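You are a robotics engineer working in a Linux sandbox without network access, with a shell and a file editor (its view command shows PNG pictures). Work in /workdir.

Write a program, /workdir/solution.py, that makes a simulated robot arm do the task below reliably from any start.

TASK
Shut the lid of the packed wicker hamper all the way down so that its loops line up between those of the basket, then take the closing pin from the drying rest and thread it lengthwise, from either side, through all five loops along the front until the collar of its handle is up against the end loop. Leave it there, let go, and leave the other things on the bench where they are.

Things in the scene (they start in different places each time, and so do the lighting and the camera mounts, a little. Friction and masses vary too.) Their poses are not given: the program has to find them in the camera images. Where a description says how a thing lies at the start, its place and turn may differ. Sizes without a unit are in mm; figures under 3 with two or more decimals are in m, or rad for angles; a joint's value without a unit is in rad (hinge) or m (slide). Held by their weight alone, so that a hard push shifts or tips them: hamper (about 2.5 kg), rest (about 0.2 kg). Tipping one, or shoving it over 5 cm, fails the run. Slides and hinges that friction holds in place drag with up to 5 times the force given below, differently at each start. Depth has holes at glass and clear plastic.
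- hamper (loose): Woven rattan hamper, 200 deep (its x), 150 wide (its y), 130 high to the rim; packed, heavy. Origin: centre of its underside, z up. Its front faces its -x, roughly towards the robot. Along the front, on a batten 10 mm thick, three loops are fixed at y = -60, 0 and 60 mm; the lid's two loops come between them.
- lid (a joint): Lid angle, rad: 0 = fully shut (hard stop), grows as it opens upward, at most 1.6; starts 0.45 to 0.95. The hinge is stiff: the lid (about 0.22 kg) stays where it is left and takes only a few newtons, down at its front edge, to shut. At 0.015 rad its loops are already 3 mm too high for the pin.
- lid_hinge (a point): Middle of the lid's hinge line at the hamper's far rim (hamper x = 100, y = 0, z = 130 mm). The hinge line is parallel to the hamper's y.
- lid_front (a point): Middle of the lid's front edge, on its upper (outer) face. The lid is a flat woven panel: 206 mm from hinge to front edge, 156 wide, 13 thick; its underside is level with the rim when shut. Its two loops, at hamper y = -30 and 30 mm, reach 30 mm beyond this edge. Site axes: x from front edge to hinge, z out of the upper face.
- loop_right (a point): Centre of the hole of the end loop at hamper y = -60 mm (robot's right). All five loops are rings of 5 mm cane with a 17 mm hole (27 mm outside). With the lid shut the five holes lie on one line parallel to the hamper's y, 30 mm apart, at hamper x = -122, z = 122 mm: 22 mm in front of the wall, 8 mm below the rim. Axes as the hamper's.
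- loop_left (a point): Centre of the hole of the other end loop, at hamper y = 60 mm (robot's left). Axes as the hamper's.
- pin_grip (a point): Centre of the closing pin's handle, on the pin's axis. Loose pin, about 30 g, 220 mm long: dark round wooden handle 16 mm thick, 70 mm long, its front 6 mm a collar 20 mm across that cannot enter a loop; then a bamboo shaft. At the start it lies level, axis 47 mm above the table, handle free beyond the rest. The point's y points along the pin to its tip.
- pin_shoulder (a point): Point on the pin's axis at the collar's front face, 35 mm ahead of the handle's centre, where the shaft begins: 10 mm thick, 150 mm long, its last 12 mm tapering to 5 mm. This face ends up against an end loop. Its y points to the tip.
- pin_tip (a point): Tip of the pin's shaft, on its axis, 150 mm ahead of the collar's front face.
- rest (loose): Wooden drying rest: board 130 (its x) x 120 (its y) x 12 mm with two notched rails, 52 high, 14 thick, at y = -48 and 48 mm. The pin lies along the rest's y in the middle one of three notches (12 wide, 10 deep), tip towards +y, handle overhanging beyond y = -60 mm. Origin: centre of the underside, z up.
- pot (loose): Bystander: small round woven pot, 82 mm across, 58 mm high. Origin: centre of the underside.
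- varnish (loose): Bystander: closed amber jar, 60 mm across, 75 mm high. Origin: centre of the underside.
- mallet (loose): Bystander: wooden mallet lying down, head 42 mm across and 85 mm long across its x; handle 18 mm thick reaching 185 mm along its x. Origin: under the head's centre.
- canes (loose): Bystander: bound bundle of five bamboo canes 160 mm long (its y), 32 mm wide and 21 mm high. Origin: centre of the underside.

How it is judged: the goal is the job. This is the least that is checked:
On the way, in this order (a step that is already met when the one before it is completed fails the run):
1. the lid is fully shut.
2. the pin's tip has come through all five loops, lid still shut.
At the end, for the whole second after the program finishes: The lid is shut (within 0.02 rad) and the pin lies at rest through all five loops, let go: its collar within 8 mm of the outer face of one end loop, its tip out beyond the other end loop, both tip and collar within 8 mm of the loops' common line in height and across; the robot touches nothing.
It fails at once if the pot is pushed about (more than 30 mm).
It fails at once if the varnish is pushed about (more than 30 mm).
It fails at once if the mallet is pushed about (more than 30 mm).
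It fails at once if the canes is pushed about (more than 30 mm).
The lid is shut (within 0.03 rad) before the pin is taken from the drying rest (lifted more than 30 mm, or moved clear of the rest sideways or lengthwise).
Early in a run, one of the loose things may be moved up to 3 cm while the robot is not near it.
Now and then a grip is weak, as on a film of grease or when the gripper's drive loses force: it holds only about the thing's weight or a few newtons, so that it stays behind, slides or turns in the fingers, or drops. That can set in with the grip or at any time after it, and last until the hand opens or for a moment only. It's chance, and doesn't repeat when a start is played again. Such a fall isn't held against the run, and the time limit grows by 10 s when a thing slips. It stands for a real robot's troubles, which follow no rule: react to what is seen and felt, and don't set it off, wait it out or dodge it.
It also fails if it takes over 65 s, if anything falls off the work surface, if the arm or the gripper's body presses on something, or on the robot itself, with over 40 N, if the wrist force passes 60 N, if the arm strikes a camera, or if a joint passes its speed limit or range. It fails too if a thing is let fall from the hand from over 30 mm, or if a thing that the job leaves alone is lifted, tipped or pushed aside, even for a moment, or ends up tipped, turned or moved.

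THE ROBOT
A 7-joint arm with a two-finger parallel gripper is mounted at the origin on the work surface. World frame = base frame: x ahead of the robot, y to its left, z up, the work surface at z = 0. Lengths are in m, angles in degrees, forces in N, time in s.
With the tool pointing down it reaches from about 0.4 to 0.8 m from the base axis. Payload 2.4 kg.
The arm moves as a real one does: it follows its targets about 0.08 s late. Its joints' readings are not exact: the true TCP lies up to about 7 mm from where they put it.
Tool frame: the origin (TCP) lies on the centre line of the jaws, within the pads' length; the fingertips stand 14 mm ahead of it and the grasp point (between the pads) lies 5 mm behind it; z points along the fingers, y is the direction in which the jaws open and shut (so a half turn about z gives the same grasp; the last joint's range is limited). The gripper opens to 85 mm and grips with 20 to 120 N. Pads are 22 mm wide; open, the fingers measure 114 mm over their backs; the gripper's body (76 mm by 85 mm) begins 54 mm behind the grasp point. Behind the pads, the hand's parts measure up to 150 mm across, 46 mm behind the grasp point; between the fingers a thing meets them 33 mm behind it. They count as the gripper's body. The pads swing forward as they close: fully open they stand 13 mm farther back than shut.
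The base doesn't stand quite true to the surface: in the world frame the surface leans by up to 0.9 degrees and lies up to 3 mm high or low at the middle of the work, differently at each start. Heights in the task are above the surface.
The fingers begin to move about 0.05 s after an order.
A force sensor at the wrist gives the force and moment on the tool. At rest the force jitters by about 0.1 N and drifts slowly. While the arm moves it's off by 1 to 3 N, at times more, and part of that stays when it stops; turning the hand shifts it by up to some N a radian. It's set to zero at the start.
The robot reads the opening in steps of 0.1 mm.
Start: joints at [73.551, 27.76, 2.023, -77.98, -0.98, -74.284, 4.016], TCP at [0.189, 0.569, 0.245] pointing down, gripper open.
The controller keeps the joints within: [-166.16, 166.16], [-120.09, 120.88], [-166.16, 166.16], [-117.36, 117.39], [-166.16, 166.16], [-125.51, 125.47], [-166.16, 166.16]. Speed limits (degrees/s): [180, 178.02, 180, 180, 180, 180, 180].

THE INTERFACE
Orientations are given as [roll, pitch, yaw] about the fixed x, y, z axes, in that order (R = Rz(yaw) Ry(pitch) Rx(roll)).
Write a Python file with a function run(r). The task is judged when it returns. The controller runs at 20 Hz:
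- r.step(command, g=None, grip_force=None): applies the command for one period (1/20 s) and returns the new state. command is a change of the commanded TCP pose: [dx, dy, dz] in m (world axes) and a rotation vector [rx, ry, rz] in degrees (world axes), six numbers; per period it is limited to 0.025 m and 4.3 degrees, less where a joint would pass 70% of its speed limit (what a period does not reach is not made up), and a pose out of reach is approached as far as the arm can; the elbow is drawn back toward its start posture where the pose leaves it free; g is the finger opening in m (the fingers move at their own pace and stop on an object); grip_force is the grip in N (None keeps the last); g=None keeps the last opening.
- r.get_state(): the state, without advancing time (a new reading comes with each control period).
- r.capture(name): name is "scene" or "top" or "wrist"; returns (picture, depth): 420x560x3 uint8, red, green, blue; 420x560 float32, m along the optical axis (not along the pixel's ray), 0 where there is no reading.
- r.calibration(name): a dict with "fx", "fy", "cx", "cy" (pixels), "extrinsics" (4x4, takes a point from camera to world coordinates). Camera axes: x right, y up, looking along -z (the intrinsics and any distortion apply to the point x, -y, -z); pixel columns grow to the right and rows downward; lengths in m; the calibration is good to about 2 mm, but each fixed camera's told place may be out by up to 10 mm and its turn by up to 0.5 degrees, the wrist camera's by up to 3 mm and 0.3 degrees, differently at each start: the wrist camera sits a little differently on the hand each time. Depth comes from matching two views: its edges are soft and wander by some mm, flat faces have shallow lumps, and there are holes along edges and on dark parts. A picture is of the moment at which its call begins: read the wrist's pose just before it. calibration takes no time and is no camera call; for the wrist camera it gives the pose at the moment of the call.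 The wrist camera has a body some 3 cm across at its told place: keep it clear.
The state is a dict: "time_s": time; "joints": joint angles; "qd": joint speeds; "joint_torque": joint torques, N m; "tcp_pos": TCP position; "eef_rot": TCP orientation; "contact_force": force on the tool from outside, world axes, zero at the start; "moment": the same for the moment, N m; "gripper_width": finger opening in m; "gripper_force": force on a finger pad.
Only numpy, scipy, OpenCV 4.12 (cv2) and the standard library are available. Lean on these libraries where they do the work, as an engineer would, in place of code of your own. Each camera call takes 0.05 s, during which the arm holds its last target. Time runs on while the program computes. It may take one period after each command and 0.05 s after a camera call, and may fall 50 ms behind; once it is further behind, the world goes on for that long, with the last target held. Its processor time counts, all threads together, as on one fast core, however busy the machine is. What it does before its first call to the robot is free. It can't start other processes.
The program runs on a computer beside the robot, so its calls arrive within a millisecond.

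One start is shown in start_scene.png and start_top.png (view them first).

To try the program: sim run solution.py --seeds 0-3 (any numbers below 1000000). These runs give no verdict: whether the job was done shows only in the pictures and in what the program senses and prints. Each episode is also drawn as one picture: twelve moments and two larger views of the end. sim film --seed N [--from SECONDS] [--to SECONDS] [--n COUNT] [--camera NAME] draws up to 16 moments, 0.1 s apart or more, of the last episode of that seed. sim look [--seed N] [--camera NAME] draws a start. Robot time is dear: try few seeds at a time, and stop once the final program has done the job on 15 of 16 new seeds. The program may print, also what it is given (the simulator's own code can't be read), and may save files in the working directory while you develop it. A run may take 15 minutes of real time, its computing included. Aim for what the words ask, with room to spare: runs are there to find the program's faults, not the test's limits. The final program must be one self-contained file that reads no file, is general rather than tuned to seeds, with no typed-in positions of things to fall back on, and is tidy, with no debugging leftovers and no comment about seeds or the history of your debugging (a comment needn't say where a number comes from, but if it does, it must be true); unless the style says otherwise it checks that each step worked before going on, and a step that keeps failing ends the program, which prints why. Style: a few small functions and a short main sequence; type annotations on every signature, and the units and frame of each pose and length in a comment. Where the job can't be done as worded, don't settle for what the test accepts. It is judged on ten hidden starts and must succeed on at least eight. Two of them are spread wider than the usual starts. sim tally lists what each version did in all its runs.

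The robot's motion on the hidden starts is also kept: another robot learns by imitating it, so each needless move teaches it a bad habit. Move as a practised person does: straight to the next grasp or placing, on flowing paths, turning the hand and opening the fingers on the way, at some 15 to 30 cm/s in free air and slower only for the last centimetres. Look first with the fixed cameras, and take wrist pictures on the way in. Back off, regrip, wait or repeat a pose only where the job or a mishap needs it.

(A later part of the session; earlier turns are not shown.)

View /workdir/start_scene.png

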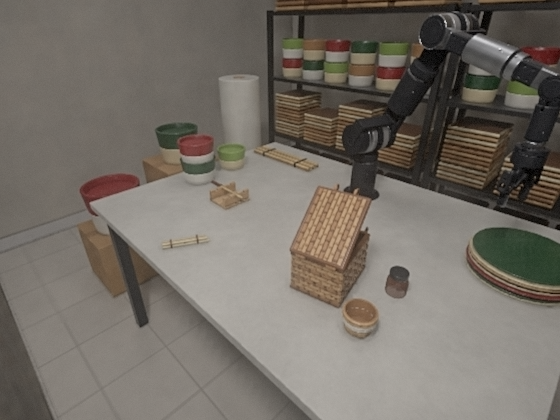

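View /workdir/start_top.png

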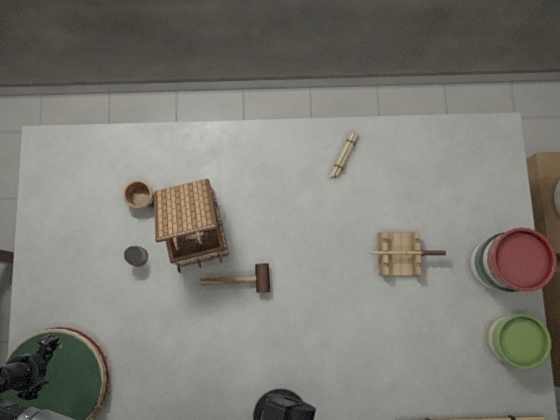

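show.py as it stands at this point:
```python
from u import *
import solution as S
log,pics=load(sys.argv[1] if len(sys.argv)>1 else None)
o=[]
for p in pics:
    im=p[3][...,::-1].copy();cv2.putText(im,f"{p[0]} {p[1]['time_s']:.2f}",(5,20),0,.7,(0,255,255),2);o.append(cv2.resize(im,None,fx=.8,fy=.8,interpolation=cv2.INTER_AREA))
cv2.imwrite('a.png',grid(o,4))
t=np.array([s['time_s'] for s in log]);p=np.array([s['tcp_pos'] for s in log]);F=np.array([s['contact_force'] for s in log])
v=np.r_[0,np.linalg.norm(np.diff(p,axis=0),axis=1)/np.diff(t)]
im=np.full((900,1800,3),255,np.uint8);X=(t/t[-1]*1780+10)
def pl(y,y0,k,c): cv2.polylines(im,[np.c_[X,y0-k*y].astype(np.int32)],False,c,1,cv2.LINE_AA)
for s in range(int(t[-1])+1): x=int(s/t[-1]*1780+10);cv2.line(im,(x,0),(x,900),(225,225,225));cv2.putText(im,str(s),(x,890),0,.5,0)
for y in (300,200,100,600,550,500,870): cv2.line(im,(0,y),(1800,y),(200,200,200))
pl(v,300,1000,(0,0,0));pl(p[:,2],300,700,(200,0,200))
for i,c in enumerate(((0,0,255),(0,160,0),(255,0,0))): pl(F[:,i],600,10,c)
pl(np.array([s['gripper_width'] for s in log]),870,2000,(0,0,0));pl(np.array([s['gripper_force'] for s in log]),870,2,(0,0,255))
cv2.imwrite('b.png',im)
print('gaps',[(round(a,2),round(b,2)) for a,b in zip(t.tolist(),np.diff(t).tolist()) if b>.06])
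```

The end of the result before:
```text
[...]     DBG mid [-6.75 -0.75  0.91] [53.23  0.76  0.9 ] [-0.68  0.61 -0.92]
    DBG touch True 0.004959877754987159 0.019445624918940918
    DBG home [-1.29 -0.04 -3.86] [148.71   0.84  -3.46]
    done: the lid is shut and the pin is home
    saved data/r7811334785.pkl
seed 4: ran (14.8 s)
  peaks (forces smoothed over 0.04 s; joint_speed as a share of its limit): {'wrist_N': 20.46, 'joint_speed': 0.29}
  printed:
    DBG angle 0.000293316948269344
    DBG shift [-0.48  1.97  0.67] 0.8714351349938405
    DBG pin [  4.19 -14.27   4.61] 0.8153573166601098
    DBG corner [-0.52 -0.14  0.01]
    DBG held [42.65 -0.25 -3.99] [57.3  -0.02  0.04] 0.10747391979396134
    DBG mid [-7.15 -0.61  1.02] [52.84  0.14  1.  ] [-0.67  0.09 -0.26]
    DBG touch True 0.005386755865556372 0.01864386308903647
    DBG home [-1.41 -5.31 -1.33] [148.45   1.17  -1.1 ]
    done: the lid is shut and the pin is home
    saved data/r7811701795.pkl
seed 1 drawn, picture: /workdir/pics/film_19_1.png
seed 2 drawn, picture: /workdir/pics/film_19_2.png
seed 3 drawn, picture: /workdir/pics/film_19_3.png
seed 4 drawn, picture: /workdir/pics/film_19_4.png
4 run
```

```bash
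cd /workdir; python3 show.py data/r7811701795.pkl
```

View /workdir/a.png

View /workdir/b.png

```text
gaps [(2.55, 0.1), (4.65, 0.1), (5.35, 0.1), (7.05, 0.1), (8.2, 0.1), (8.5, 0.1), (9.7, 0.1), (11.8, 0.1)]
```

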